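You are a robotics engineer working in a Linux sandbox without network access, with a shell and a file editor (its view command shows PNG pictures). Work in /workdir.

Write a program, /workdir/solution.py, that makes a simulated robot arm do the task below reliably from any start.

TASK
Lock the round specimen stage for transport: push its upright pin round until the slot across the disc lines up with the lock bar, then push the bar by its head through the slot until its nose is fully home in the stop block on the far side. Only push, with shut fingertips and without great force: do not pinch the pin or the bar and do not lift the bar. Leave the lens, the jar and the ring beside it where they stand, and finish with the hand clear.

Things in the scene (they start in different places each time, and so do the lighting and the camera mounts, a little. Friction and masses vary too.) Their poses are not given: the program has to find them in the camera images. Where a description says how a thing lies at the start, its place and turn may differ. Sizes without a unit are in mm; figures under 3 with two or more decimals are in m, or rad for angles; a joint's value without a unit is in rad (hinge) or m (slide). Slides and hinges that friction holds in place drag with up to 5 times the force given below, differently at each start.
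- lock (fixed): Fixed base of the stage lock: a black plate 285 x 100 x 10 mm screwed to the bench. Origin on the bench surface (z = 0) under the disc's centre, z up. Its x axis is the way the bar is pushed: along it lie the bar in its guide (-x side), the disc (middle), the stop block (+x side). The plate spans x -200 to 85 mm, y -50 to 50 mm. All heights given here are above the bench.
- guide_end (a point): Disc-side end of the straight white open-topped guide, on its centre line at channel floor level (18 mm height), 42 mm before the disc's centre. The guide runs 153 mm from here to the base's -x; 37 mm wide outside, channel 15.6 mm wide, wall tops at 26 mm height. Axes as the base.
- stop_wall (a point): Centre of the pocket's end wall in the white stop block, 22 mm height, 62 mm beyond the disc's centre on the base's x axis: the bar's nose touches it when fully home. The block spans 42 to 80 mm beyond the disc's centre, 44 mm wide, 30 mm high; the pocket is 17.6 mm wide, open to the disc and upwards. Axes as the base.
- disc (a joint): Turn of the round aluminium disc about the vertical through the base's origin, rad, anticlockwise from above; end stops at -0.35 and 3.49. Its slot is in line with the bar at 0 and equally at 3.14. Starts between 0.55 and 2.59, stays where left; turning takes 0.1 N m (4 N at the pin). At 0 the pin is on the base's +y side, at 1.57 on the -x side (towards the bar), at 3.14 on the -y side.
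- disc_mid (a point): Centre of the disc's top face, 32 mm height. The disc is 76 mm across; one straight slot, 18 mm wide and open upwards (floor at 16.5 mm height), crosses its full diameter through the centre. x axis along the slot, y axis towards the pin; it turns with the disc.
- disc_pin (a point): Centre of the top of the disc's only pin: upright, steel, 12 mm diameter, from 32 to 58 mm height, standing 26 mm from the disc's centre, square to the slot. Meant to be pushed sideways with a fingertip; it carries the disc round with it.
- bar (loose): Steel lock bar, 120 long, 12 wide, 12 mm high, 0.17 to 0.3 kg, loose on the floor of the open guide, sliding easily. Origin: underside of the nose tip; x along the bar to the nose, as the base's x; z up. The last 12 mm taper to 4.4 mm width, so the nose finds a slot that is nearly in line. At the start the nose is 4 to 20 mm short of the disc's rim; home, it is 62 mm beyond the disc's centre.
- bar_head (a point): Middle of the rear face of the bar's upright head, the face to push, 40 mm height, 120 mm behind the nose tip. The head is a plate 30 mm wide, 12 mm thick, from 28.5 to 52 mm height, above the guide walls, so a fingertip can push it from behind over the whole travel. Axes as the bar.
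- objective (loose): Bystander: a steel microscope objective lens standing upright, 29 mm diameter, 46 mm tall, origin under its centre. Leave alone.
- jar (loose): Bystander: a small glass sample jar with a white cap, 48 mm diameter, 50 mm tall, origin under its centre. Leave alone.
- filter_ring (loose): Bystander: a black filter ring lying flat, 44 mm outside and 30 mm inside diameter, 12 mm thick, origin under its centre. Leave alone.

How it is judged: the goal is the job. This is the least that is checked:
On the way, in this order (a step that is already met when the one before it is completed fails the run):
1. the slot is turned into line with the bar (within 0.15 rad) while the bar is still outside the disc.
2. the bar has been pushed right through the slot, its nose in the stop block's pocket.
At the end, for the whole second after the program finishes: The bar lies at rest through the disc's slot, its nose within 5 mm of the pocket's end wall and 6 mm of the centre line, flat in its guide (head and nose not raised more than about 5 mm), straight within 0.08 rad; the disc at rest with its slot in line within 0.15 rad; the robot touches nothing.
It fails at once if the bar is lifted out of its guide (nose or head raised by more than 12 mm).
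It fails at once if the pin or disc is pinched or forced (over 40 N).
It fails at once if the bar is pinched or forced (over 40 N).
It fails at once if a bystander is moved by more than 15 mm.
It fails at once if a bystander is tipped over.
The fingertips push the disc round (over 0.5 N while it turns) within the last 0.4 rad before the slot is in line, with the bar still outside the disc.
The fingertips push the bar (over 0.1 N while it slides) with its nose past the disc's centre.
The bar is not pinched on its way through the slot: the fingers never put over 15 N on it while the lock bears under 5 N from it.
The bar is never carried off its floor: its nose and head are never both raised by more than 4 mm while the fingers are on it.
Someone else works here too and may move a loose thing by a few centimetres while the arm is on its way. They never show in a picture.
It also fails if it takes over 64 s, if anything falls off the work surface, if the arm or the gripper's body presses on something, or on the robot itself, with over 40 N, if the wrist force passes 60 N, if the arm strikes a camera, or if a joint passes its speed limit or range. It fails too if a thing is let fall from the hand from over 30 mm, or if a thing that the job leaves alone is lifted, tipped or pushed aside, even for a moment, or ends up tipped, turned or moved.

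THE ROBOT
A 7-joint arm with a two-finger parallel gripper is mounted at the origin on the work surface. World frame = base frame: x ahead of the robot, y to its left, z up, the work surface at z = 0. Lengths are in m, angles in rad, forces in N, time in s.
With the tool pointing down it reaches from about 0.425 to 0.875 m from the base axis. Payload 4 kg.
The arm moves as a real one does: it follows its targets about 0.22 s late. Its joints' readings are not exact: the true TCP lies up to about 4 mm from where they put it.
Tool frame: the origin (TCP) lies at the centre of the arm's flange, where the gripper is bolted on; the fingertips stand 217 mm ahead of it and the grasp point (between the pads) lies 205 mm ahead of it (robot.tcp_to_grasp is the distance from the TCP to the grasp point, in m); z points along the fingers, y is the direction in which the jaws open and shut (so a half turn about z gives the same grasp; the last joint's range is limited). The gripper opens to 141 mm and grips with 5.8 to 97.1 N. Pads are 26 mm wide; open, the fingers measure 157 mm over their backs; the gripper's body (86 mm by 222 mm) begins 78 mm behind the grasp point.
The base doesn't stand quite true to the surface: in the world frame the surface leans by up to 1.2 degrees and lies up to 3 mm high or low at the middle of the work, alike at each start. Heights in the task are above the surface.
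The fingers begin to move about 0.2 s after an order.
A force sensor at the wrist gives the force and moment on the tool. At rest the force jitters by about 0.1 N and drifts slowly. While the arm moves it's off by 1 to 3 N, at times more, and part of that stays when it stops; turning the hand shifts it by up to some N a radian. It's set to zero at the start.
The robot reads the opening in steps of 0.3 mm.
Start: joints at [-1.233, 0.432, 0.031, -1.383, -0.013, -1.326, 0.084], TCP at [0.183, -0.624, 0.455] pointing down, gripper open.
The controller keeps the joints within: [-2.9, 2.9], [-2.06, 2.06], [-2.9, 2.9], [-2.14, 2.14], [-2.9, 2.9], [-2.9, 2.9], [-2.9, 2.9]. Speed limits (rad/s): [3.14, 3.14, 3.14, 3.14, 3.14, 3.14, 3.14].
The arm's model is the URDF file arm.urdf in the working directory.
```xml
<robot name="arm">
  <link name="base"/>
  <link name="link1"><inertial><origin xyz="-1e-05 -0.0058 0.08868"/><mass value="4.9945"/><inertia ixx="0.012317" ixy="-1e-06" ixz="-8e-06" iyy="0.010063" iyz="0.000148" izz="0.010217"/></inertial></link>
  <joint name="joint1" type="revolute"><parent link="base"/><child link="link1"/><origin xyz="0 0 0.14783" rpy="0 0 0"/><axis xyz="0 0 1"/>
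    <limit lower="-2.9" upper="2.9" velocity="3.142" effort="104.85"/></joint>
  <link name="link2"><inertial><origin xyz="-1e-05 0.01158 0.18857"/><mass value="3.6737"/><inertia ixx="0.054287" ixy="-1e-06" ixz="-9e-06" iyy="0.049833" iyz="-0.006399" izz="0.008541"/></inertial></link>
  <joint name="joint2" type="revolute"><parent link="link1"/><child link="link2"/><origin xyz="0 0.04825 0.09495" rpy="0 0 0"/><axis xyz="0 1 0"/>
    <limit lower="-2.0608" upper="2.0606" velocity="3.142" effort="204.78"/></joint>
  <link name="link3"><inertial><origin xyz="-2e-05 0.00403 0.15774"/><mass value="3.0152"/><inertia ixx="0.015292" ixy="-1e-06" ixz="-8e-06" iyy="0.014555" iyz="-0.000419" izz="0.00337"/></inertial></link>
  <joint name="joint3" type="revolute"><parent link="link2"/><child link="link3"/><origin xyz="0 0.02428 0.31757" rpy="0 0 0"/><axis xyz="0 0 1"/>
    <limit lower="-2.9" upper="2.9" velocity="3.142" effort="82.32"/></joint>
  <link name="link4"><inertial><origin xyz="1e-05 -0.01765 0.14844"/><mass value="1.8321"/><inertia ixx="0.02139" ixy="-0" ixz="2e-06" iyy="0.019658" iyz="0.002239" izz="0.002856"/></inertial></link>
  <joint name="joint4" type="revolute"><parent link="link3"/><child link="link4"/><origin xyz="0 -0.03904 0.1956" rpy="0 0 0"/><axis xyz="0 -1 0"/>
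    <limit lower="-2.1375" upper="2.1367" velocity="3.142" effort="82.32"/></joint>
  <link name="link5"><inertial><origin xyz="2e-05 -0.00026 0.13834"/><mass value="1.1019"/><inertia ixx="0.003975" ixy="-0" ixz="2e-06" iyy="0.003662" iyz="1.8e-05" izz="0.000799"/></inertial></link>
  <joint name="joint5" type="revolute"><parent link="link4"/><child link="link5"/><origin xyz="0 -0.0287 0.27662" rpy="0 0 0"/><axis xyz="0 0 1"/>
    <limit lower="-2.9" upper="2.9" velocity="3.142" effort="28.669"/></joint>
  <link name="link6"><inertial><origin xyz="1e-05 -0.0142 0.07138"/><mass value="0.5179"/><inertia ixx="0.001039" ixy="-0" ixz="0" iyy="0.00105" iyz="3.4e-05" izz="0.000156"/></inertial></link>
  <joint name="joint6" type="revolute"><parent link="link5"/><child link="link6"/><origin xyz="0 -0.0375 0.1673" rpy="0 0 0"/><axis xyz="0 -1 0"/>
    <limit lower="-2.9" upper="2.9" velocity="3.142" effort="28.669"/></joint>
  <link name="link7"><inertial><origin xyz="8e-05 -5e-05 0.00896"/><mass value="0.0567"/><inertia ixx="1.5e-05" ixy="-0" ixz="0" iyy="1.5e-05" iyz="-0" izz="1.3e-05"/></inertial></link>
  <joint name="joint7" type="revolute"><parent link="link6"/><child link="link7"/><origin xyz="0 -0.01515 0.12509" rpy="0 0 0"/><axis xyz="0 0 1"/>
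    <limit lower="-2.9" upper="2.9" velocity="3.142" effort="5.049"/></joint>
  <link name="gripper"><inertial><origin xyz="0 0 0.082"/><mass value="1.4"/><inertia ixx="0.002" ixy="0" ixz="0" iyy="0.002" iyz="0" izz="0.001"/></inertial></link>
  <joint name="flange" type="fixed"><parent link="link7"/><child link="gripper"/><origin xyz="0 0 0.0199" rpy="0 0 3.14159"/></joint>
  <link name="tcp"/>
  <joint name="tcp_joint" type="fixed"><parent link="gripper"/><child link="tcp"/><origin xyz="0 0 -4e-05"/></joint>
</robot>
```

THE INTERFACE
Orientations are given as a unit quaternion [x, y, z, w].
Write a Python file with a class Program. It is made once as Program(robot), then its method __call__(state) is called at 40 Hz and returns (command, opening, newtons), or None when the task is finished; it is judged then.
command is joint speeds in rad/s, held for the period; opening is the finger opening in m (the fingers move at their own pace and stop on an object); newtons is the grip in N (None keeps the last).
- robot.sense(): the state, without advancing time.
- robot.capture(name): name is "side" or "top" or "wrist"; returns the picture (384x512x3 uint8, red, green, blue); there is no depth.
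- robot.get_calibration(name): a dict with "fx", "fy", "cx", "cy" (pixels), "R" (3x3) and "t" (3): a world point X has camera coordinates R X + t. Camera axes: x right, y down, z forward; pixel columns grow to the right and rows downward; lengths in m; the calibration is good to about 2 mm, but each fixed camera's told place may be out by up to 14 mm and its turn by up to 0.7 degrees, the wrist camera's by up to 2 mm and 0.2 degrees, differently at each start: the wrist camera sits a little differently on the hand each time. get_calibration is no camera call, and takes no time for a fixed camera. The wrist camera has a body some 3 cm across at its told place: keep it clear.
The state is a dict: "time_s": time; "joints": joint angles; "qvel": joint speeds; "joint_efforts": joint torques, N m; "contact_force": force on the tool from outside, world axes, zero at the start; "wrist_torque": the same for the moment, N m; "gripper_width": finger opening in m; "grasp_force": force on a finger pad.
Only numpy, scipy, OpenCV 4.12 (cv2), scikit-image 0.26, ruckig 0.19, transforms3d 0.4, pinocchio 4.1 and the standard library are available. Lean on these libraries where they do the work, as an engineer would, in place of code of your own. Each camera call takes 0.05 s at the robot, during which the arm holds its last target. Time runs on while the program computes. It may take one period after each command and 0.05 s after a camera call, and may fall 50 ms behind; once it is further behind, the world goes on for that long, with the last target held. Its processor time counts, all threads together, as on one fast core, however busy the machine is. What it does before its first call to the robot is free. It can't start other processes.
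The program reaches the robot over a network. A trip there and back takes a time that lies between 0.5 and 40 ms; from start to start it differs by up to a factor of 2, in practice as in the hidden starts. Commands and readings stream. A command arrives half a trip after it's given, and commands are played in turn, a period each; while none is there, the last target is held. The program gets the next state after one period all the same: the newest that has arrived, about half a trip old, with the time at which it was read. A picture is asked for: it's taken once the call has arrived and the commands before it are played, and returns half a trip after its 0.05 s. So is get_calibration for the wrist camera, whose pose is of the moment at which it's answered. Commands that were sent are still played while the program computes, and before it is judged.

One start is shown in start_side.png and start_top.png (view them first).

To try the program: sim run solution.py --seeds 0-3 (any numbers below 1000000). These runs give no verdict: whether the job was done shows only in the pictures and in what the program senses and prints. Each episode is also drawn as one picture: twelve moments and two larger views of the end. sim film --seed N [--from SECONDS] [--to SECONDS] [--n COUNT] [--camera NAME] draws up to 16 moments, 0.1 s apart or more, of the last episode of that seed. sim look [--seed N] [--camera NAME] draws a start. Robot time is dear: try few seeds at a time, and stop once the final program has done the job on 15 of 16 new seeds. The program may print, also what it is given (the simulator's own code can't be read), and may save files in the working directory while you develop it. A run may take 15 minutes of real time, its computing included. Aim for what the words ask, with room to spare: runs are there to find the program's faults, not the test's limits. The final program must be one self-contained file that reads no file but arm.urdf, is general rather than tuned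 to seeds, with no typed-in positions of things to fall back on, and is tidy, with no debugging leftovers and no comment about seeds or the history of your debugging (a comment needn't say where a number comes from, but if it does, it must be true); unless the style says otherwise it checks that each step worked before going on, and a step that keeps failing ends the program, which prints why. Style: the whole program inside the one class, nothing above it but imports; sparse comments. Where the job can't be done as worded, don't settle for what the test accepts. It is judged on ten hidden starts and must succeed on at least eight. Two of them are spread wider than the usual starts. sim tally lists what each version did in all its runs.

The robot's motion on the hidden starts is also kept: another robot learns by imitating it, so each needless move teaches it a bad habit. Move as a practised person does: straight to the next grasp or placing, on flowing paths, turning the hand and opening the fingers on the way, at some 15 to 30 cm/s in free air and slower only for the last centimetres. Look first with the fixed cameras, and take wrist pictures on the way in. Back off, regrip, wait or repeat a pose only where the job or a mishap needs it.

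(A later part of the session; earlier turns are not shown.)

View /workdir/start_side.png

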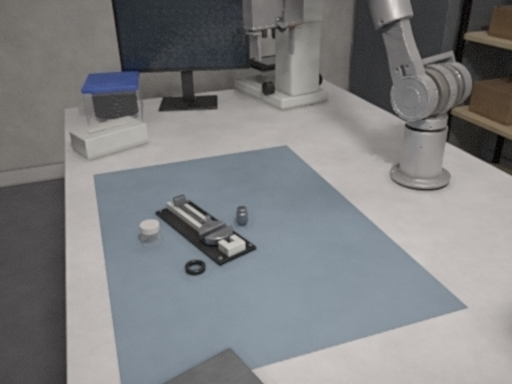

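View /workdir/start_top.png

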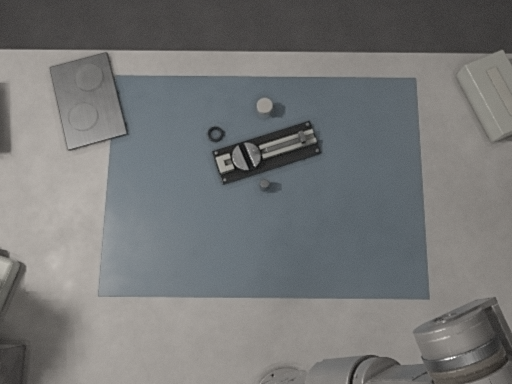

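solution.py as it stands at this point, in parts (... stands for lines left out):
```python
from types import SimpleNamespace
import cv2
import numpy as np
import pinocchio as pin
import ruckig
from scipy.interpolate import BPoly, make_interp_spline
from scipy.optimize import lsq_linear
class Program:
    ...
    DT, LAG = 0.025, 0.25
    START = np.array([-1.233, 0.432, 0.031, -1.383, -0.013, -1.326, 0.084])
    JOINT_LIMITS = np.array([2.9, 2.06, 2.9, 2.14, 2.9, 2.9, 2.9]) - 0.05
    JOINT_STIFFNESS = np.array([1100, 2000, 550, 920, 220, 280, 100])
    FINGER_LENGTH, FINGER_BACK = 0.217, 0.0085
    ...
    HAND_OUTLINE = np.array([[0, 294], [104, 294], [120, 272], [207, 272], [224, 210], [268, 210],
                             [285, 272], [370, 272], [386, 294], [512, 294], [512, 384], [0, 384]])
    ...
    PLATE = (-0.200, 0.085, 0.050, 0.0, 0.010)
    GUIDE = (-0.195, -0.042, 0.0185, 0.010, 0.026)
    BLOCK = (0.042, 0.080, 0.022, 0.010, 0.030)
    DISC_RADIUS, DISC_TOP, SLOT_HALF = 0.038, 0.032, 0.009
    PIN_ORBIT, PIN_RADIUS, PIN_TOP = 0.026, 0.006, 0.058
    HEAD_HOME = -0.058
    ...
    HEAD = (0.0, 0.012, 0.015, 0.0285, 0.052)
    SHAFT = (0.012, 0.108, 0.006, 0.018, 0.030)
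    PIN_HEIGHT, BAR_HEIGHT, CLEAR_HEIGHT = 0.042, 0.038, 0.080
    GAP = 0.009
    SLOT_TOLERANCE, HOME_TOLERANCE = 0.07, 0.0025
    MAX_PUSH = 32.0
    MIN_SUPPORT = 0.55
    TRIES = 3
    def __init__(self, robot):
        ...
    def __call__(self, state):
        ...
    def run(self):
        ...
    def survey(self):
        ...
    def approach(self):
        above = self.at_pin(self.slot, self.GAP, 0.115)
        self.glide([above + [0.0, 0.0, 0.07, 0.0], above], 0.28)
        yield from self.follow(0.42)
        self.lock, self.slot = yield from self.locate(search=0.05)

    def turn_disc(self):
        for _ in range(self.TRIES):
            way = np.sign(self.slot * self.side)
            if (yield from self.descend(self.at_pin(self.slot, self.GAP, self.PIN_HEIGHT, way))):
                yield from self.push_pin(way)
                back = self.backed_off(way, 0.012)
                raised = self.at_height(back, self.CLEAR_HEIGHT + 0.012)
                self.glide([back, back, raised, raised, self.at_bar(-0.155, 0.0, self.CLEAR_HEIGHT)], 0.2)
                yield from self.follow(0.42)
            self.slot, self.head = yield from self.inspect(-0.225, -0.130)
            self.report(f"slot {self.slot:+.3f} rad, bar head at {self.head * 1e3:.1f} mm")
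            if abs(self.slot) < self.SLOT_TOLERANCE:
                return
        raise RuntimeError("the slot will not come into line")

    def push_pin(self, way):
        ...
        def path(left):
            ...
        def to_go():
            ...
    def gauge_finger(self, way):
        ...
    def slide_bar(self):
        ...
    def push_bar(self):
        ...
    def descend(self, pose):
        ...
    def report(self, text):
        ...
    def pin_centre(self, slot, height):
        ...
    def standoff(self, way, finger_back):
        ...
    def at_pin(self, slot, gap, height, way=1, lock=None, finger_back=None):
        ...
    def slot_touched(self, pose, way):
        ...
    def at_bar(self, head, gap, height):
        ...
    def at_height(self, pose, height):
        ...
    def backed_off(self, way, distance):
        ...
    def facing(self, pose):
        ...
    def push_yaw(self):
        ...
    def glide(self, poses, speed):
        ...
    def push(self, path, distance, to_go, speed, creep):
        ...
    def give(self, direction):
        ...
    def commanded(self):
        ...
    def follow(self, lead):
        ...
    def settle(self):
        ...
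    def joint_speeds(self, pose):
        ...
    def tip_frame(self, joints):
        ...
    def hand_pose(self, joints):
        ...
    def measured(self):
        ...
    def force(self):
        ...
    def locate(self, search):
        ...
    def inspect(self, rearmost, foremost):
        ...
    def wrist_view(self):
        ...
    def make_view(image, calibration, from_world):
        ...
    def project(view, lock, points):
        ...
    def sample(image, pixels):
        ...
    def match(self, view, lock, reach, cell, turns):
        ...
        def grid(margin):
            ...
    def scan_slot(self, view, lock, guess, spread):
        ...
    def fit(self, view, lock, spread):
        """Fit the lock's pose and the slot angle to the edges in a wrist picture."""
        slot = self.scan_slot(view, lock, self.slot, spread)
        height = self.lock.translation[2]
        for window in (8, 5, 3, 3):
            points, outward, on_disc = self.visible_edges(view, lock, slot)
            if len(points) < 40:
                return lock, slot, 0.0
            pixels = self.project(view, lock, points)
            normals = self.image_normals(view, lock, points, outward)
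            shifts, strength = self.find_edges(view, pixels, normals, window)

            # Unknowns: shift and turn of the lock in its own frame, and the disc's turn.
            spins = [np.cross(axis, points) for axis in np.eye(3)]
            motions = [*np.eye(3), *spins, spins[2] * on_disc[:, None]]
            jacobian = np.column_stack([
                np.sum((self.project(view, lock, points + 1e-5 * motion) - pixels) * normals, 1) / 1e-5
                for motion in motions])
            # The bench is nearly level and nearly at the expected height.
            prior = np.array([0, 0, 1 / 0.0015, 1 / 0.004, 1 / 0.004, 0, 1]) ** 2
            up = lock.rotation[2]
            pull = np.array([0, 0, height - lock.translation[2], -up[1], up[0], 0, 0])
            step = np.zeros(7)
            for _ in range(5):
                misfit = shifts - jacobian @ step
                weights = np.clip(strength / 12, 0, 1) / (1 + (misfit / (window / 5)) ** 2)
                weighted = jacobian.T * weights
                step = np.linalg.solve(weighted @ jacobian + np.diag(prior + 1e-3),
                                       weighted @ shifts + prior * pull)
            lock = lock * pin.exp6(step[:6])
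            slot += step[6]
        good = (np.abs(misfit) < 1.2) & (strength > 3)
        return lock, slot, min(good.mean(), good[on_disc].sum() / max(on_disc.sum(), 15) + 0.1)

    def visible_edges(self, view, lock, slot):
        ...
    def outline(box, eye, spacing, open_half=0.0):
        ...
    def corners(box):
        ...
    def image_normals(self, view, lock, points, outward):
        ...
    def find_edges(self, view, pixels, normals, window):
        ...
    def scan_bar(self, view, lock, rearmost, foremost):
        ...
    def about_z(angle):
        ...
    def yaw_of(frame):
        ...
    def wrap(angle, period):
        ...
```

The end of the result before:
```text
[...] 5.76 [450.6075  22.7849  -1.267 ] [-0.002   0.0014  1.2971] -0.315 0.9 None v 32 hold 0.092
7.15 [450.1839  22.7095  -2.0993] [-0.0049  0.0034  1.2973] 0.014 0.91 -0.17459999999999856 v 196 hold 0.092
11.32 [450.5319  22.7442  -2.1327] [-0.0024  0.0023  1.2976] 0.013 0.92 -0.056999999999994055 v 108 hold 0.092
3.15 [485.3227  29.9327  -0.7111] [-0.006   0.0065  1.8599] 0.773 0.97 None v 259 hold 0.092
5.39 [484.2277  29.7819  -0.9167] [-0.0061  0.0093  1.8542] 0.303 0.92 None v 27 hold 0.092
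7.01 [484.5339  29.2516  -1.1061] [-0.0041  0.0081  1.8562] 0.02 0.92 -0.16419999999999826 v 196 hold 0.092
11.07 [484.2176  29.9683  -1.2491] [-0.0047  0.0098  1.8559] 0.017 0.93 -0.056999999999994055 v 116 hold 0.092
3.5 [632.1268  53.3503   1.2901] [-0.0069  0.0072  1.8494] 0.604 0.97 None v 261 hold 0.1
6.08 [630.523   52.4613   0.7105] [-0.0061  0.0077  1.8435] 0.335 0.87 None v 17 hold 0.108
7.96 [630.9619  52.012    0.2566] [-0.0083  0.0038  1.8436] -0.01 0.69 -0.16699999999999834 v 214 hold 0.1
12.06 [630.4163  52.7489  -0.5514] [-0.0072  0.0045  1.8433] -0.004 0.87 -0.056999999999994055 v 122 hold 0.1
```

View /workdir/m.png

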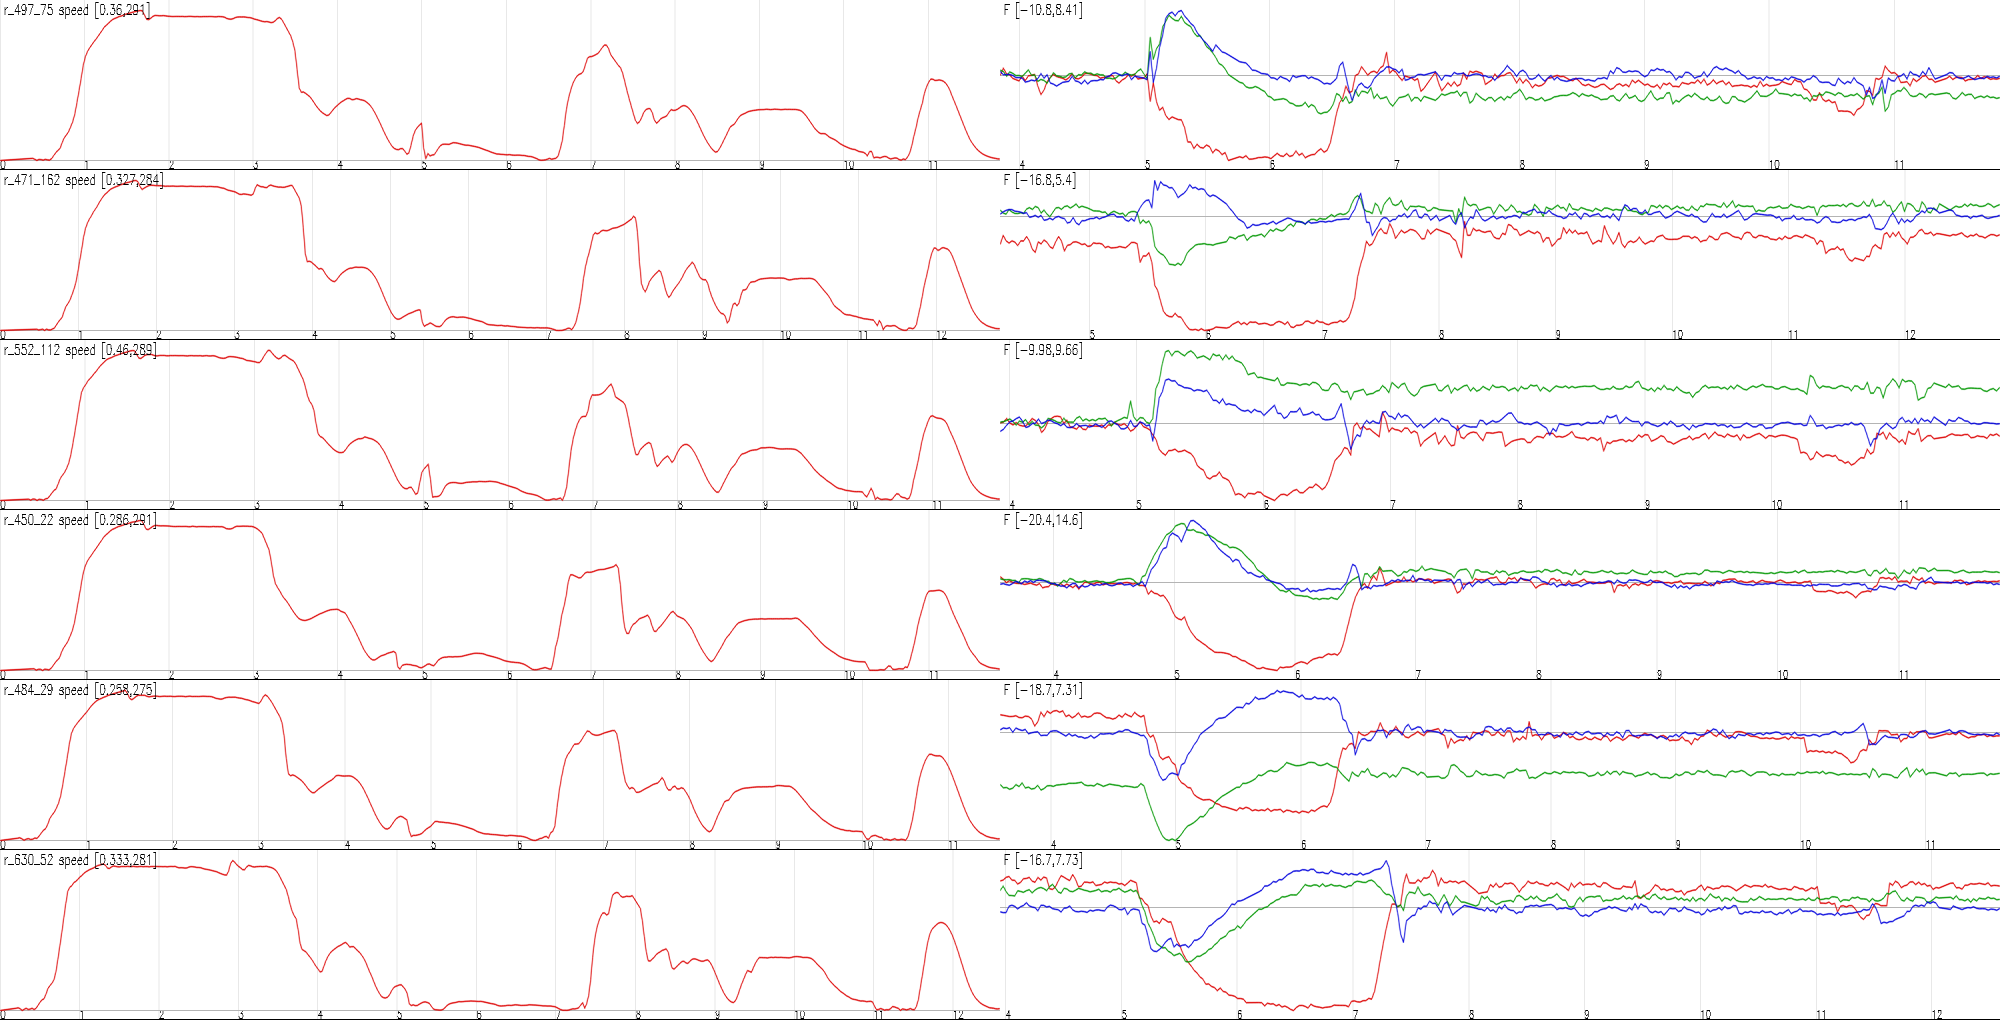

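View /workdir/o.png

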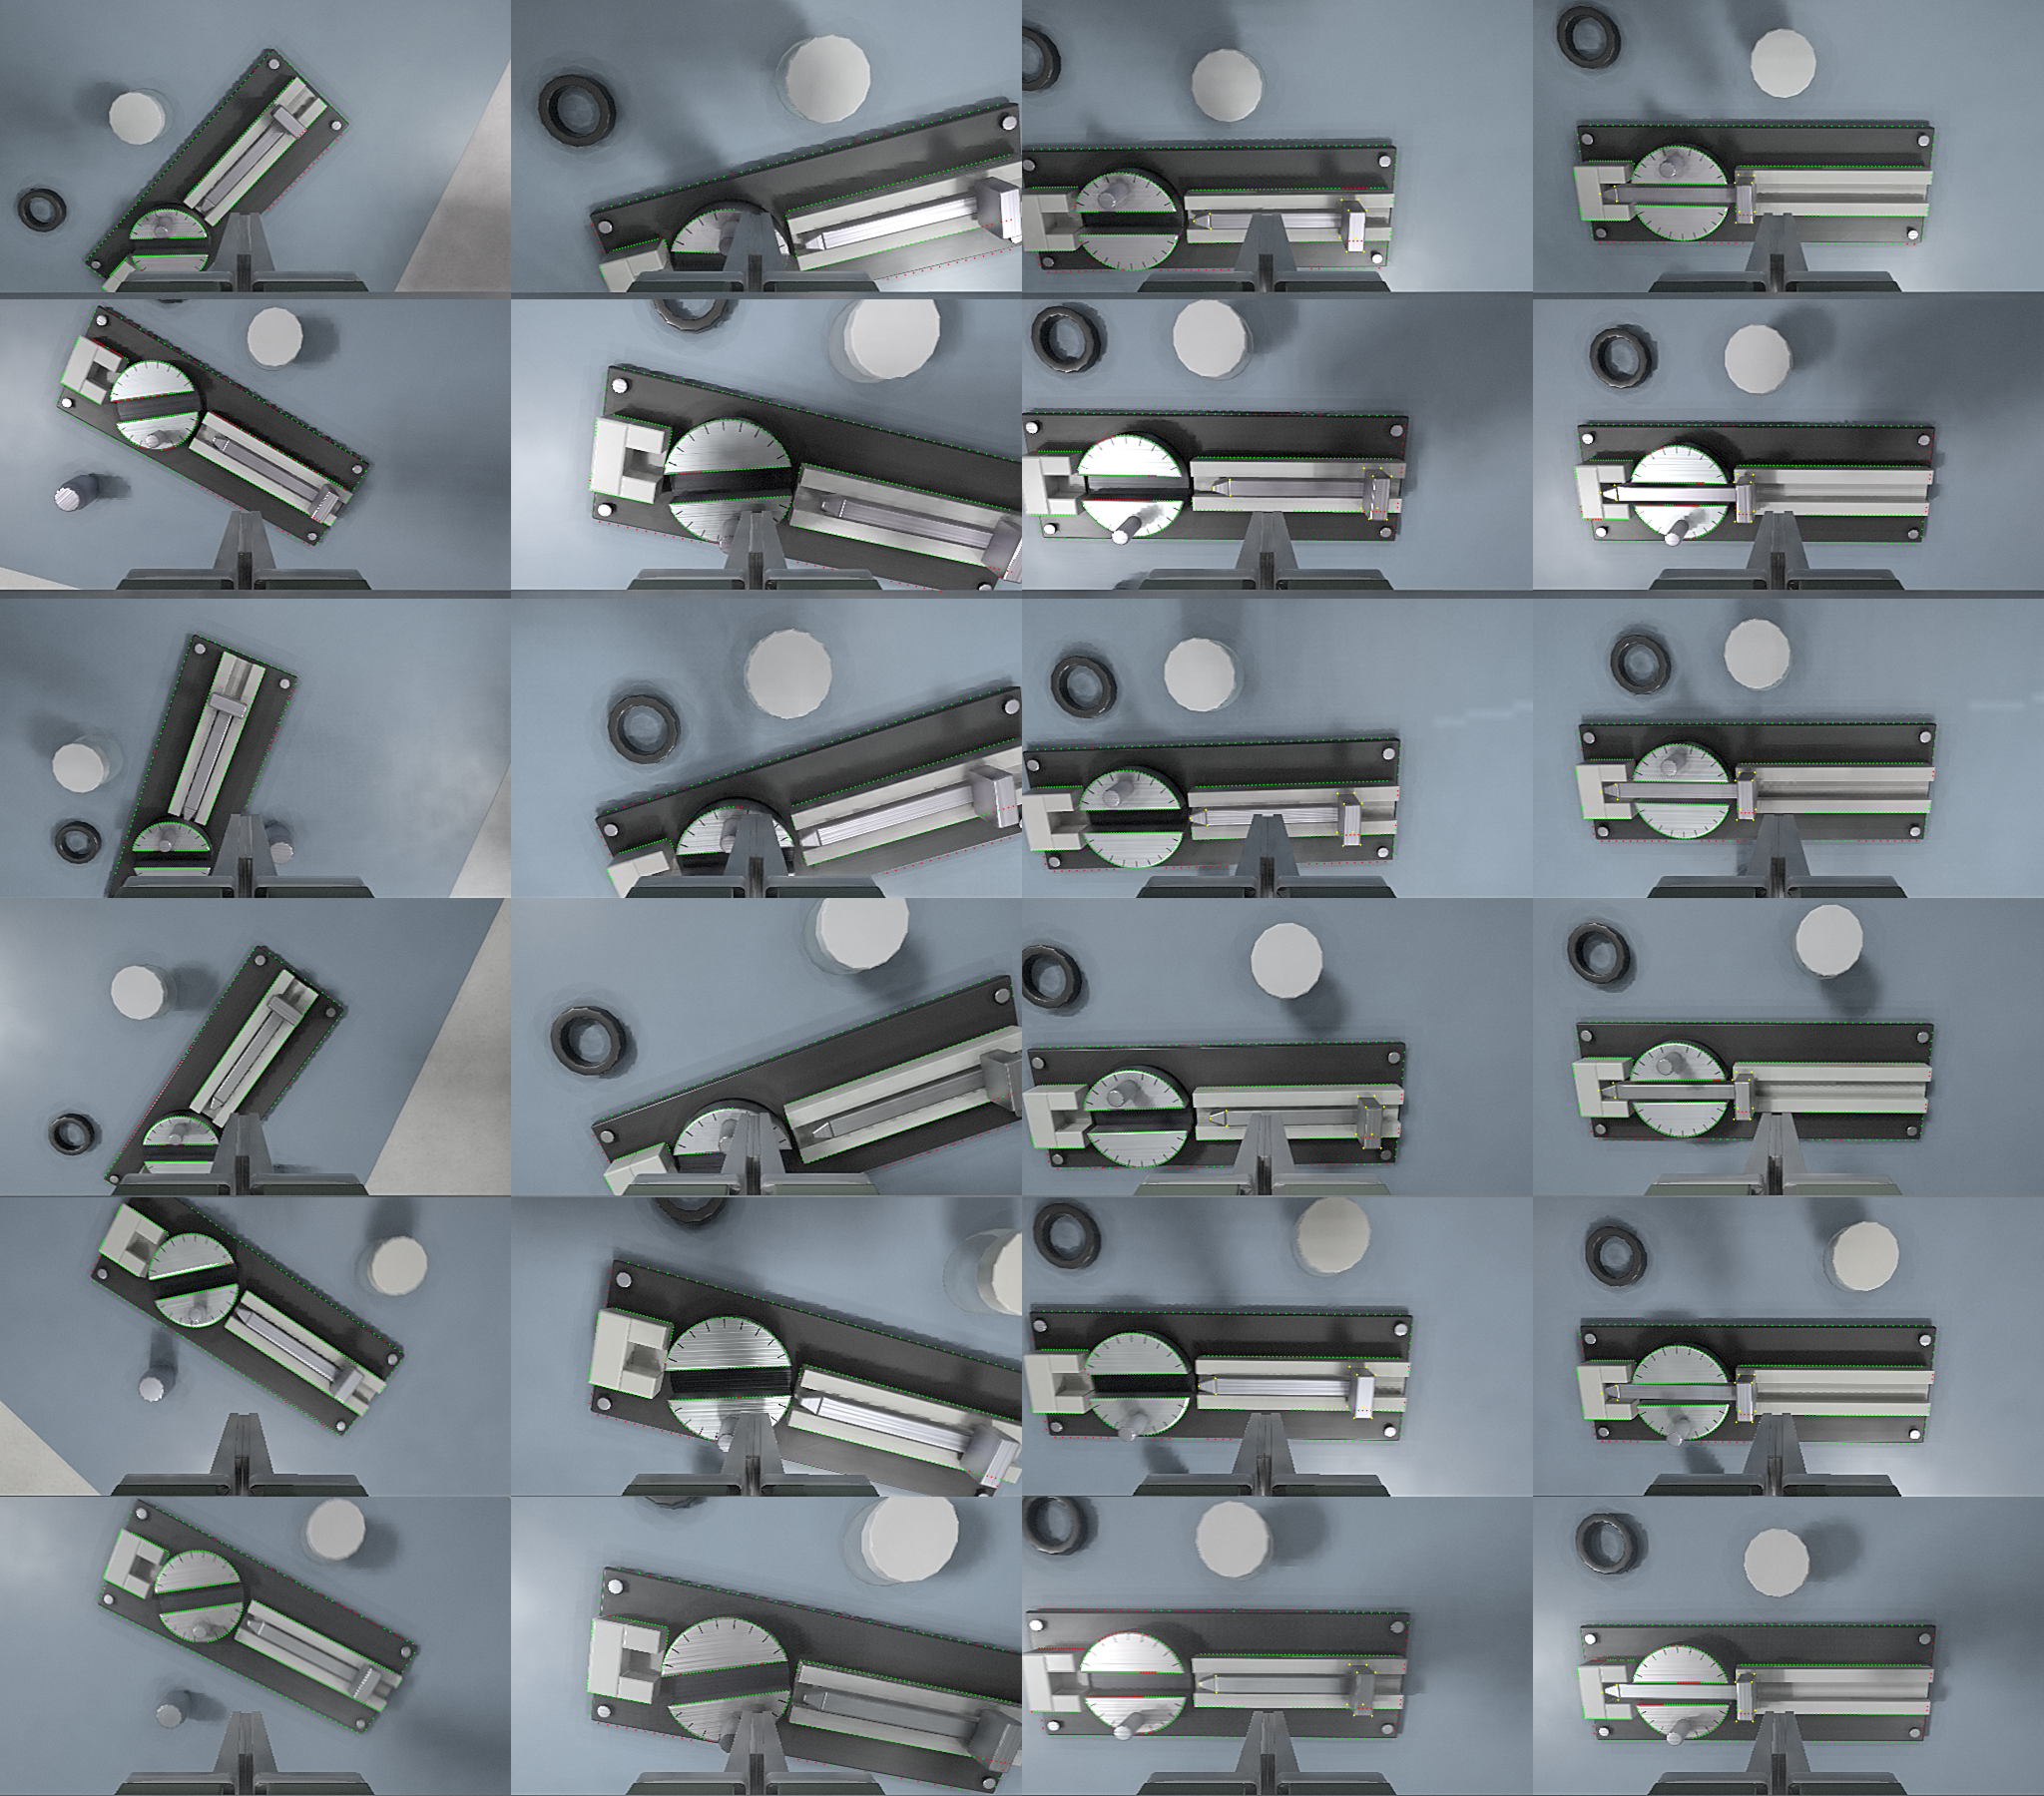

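```bash
cd /workdir; python - <<'E'
s=open('solution.py').read()
def rep(x,y,n=1):
    global s
    assert s.count(x)==n,x
    s=s.replace(x,y)
rep('''0.28)
        yield from self.follow(0.42)''','''0.28)
        # With the pin on the camera's side, the hand hides the disc until later on the way in.
        yield from self.follow(0.42 if self.side * self.quarter_turn > 0 else 0.32)''')
rep('''        return lock, slot, min(good.mean(), good[on_disc].sum() / max(on_disc.sum(), 15) + 0.1)''',
'''        on_slot = on_disc & (np.hypot(points[:, 0], points[:, 1]) < self.DISC_RADIUS - 0.001)
        return lock, slot, min(good.mean(), good[on_slot].sum() / np.clip(on_slot.sum(), 12, 40))''')
rep('''        """Fit the lock's pose and the slot angle to the edges in a wrist picture."""''','''        """Lock pose and slot angle fitted to a wrist picture, and the share of edges that agree."""''')
open('solution.py','w').write(s)
E
cat > t3.py <<'E'
import pickle,glob,numpy as np,cv2,pinocchio as pin
from solution import Program
np.set_printoptions(precision=3,suppress=True,linewidth=170)
rng=np.random.default_rng(0)
for fn in sorted(glob.glob('d/r_*')):
    d=pickle.load(open(fn,'rb'));P=Program(None);T=pin.SE3(d['lock'])
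    m=np.array([T.actInv(l['meas'][:3]) for l in d['L']])*1e3;lo=m[:,2]<52
    print(fn,'min z over disc',m[lo&(m[:,0]>-50),2].min().round(1),'over guide',m[lo&(m[:,0]<-60),2].min().round(1),'max|y| at bar',abs(m[lo&(m[:,0]<-60),1]).max().round(1),'max|q|',abs(np.array([l['q'] for l in d['L']])).max(0))
    for k,v in enumerate([v for v in d['V'] if 'lock' in v]):
        P.side=v['side'];P.slot=v['pslot'];L=pin.SE3(v['lock']);res=[]
        for i in range(12):
            im=v['im']
            if i>=6: im=np.clip(255*(cv2.GaussianBlur(im,(0,0),rng.uniform(.3,1.2))/255.)**rng.uniform(.7,1.4)*rng.uniform(.6,1.3)+rng.normal(0,4,im.shape),0,255).astype(np.uint8)
            w=P.make_view(im,v['c'],pin.SE3(v['fw']));cv2.fillPoly(w.hidden,[P.HAND_OUTLINE],255)
            e=[.035,.003,.005,.005][k]
            P.lock=pin.SE3(P.about_z(P.yaw_of(L)+rng.uniform(-1,1)*(.04 if k==0 else .01)),L.translation+rng.uniform(-1,1,3)*[e,e,.007 if k==0 else .002])
            l=P.lock if k==1 else P.match(w,P.lock,.05 if k==0 else .012,.002,[-.03,0,.03])[0]
            l,s,sup=P.fit(w,l,v['spread'])
            h=abs(P.scan_bar(w,l,*v['rng'])-v['head'])*1e3 if 'head' in v else 0
            res.append([*abs(l.translation-L.translation)*1e3,abs(s-v['slot']),h,-sup])
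        res=np.array(res);print('   ',k,res[:6].max(0),res[6:].max(0))
E
python t3.py
```

```text
d/r_450_22.pkl min z over disc 42.8 over guide 37.5 max|y| at bar 1.7 max|q| [1.233 0.433 0.031 2.09  0.022 1.327 1.325]
    0 [ 0.023  0.415  1.181  0.002  0.    -0.904] [ 0.115  0.491  1.08   0.003  0.    -0.884]
    1 [ 0.055  0.06   0.249  0.001  0.    -0.886] [ 0.061  0.045  0.171  0.005  0.    -0.75 ]
    2 [ 0.052  0.094  0.233  0.     0.    -0.91 ] [ 0.107  0.124  0.598  0.003  0.    -0.916]
    3 [ 0.046  0.062  0.244  0.     0.4   -0.921] [ 0.167  0.29   0.511  0.002  0.4   -0.927]
d/r_471_162.pkl min z over disc 41.1 over guide 37.1 max|y| at bar 1.5 max|q| [1.233 0.433 0.031 2.09  0.02  1.327 0.691]
    0 [ 0.298  0.798  2.5    0.002  0.    -0.727] [ 0.837  1.909  5.671  0.007  0.    -0.693]
    1 [ 0.018  0.013  0.105  0.     0.    -0.879] [ 0.067  0.06   0.357  0.003  0.    -0.873]
    2 [ 0.12   0.452  0.978  0.001  0.8   -0.826] [ 0.16   0.431  0.931  0.003  0.8   -0.786]
    3 [ 0.165  0.682  1.554  0.002  0.4   -0.843] [ 0.235  0.58   1.187  0.002  0.4   -0.796]
d/r_472_128.pkl min z over disc 42.8 over guide 35.4 max|y| at bar 2.0 max|q| [1.233 0.433 0.031 2.053 0.017 1.327 1.325]
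    0 [ 0.088  0.297  0.922  0.     0.    -0.914] [ 0.052  0.294  0.809  0.001  0.    -0.853]
    1 [ 0.129  0.136  0.368  0.001  0.    -0.892] [ 0.18   0.183  0.474  0.005  0.    -0.892]
    2 [ 0.106  0.178  0.318  0.     0.4   -0.892] [ 0.153  0.316  0.589  0.004  0.4   -0.889]
    3 [ 0.054  0.058  0.203  0.     0.    -0.932] [ 0.169  0.13   0.406  0.001  0.4   -0.932]
d/r_484_29.pkl min z over disc 39.8 over guide 34.9 max|y| at bar 1.8 max|q| [1.233 0.453 0.031 2.09  0.019 1.327 0.966]
    0 [ 0.037  0.037  0.634  0.001  0.    -0.966] [ 0.13   0.074  1.014  0.006  0.    -0.909]
    1 [ 0.03   0.035  0.199  0.     0.    -0.92 ] [ 0.098  0.121  0.206  0.001  0.    -0.91 ]
    2 [ 0.022  0.019  0.083  0.     0.    -0.92 ] [ 0.213  0.069  0.366  0.001  0.8   -0.92 ]
    3 [ 0.076  0.056  0.242  0.     0.    -0.927] [ 0.221  0.167  0.452  0.003  0.    -0.93 ]
d/r_497_75.pkl min z over disc 42.5 over guide 37.5 max|y| at bar 1.3 max|q| [1.233 0.433 0.031 2.09  0.019 1.327 1.446]
    0 [ 0.156  0.335  1.014  0.     0.    -0.873] [ 0.252  0.517  1.613  0.004  0.    -0.817]
    1 [ 0.043  0.098  0.251  0.001  0.    -0.867] [ 0.206  0.315  0.649  0.007  0.    -0.877]
    2 [ 0.027  0.039  0.102  0.     0.    -0.879] [ 0.404  0.516  0.847  0.026  0.8   -0.588]
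    3 [ 0.011  0.031  0.097  0.     0.    -0.932] [ 0.041  0.112  0.221  0.003  0.    -0.937]
d/r_552_112.pkl min z over disc 42.4 over guide 36.5 max|y| at bar 2.2 max|q| [1.233 0.496 0.031 1.957 0.019 1.327 1.58 ]
    0 [ 0.079  0.248  0.861  0.     0.    -0.967] [ 0.111  0.307  0.675  0.006  0.    -0.93 ]
    1 [ 0.052  0.074  0.214  0.001  0.    -0.848] [ 0.387  0.098  0.916  0.004  0.    -0.848]
    2 [ 0.048  0.037  0.151  0.     0.    -0.887] [ 0.078  0.098  0.217  0.001  0.    -0.887]
    3 [ 0.022  0.041  0.124  0.     0.    -0.907] [ 0.121  0.182  0.325  0.002  0.    -0.905]
d/r_595_-1.pkl min z over disc 38.2 over guide 36.7 max|y| at bar 2.0 max|q| [1.233 0.506 0.031 1.881 0.02  1.327 0.704]
    0 [ 0.171  0.035  1.491  0.     0.    -0.779] [ 0.502  0.325  2.446  0.005  0.    -0.718]
    1 [ 0.032  0.064  0.222  0.     0.    -0.879] [ 0.077  0.097  0.206  0.001  0.    -0.814]
    2 [ 0.008  0.063  0.254  0.002  0.4   -0.844] [ 0.222  0.289  0.979  0.007  0.8   -0.81 ]
    3 [ 0.009  0.039  0.086  0.     0.    -0.916] [ 0.151  0.077  0.108  0.002  0.4   -0.852]
d/r_630_52.pkl min z over disc 39.0 over guide 34.1 max|y| at bar 1.4 max|q| [1.233 0.663 0.031 1.794 0.023 1.327 0.777]
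    0 [ 0.116  0.106  0.924  0.001  0.    -0.936] [ 0.261  0.197  1.427  0.001  0.    -0.89 ]
    1 [ 0.025  0.033  0.158  0.     0.    -0.86 ] [ 0.195  0.096  0.521  0.003  0.    -0.791]
    2 [ 0.39   0.298  0.807  0.001  0.8   -0.683] [ 1.021  0.602  2.151  0.008  1.6   -0.605]
    3 [ 0.204  0.251  0.609  0.001  0.    -0.868] [ 0.477  0.367  1.14   0.003  0.    -0.852]
```

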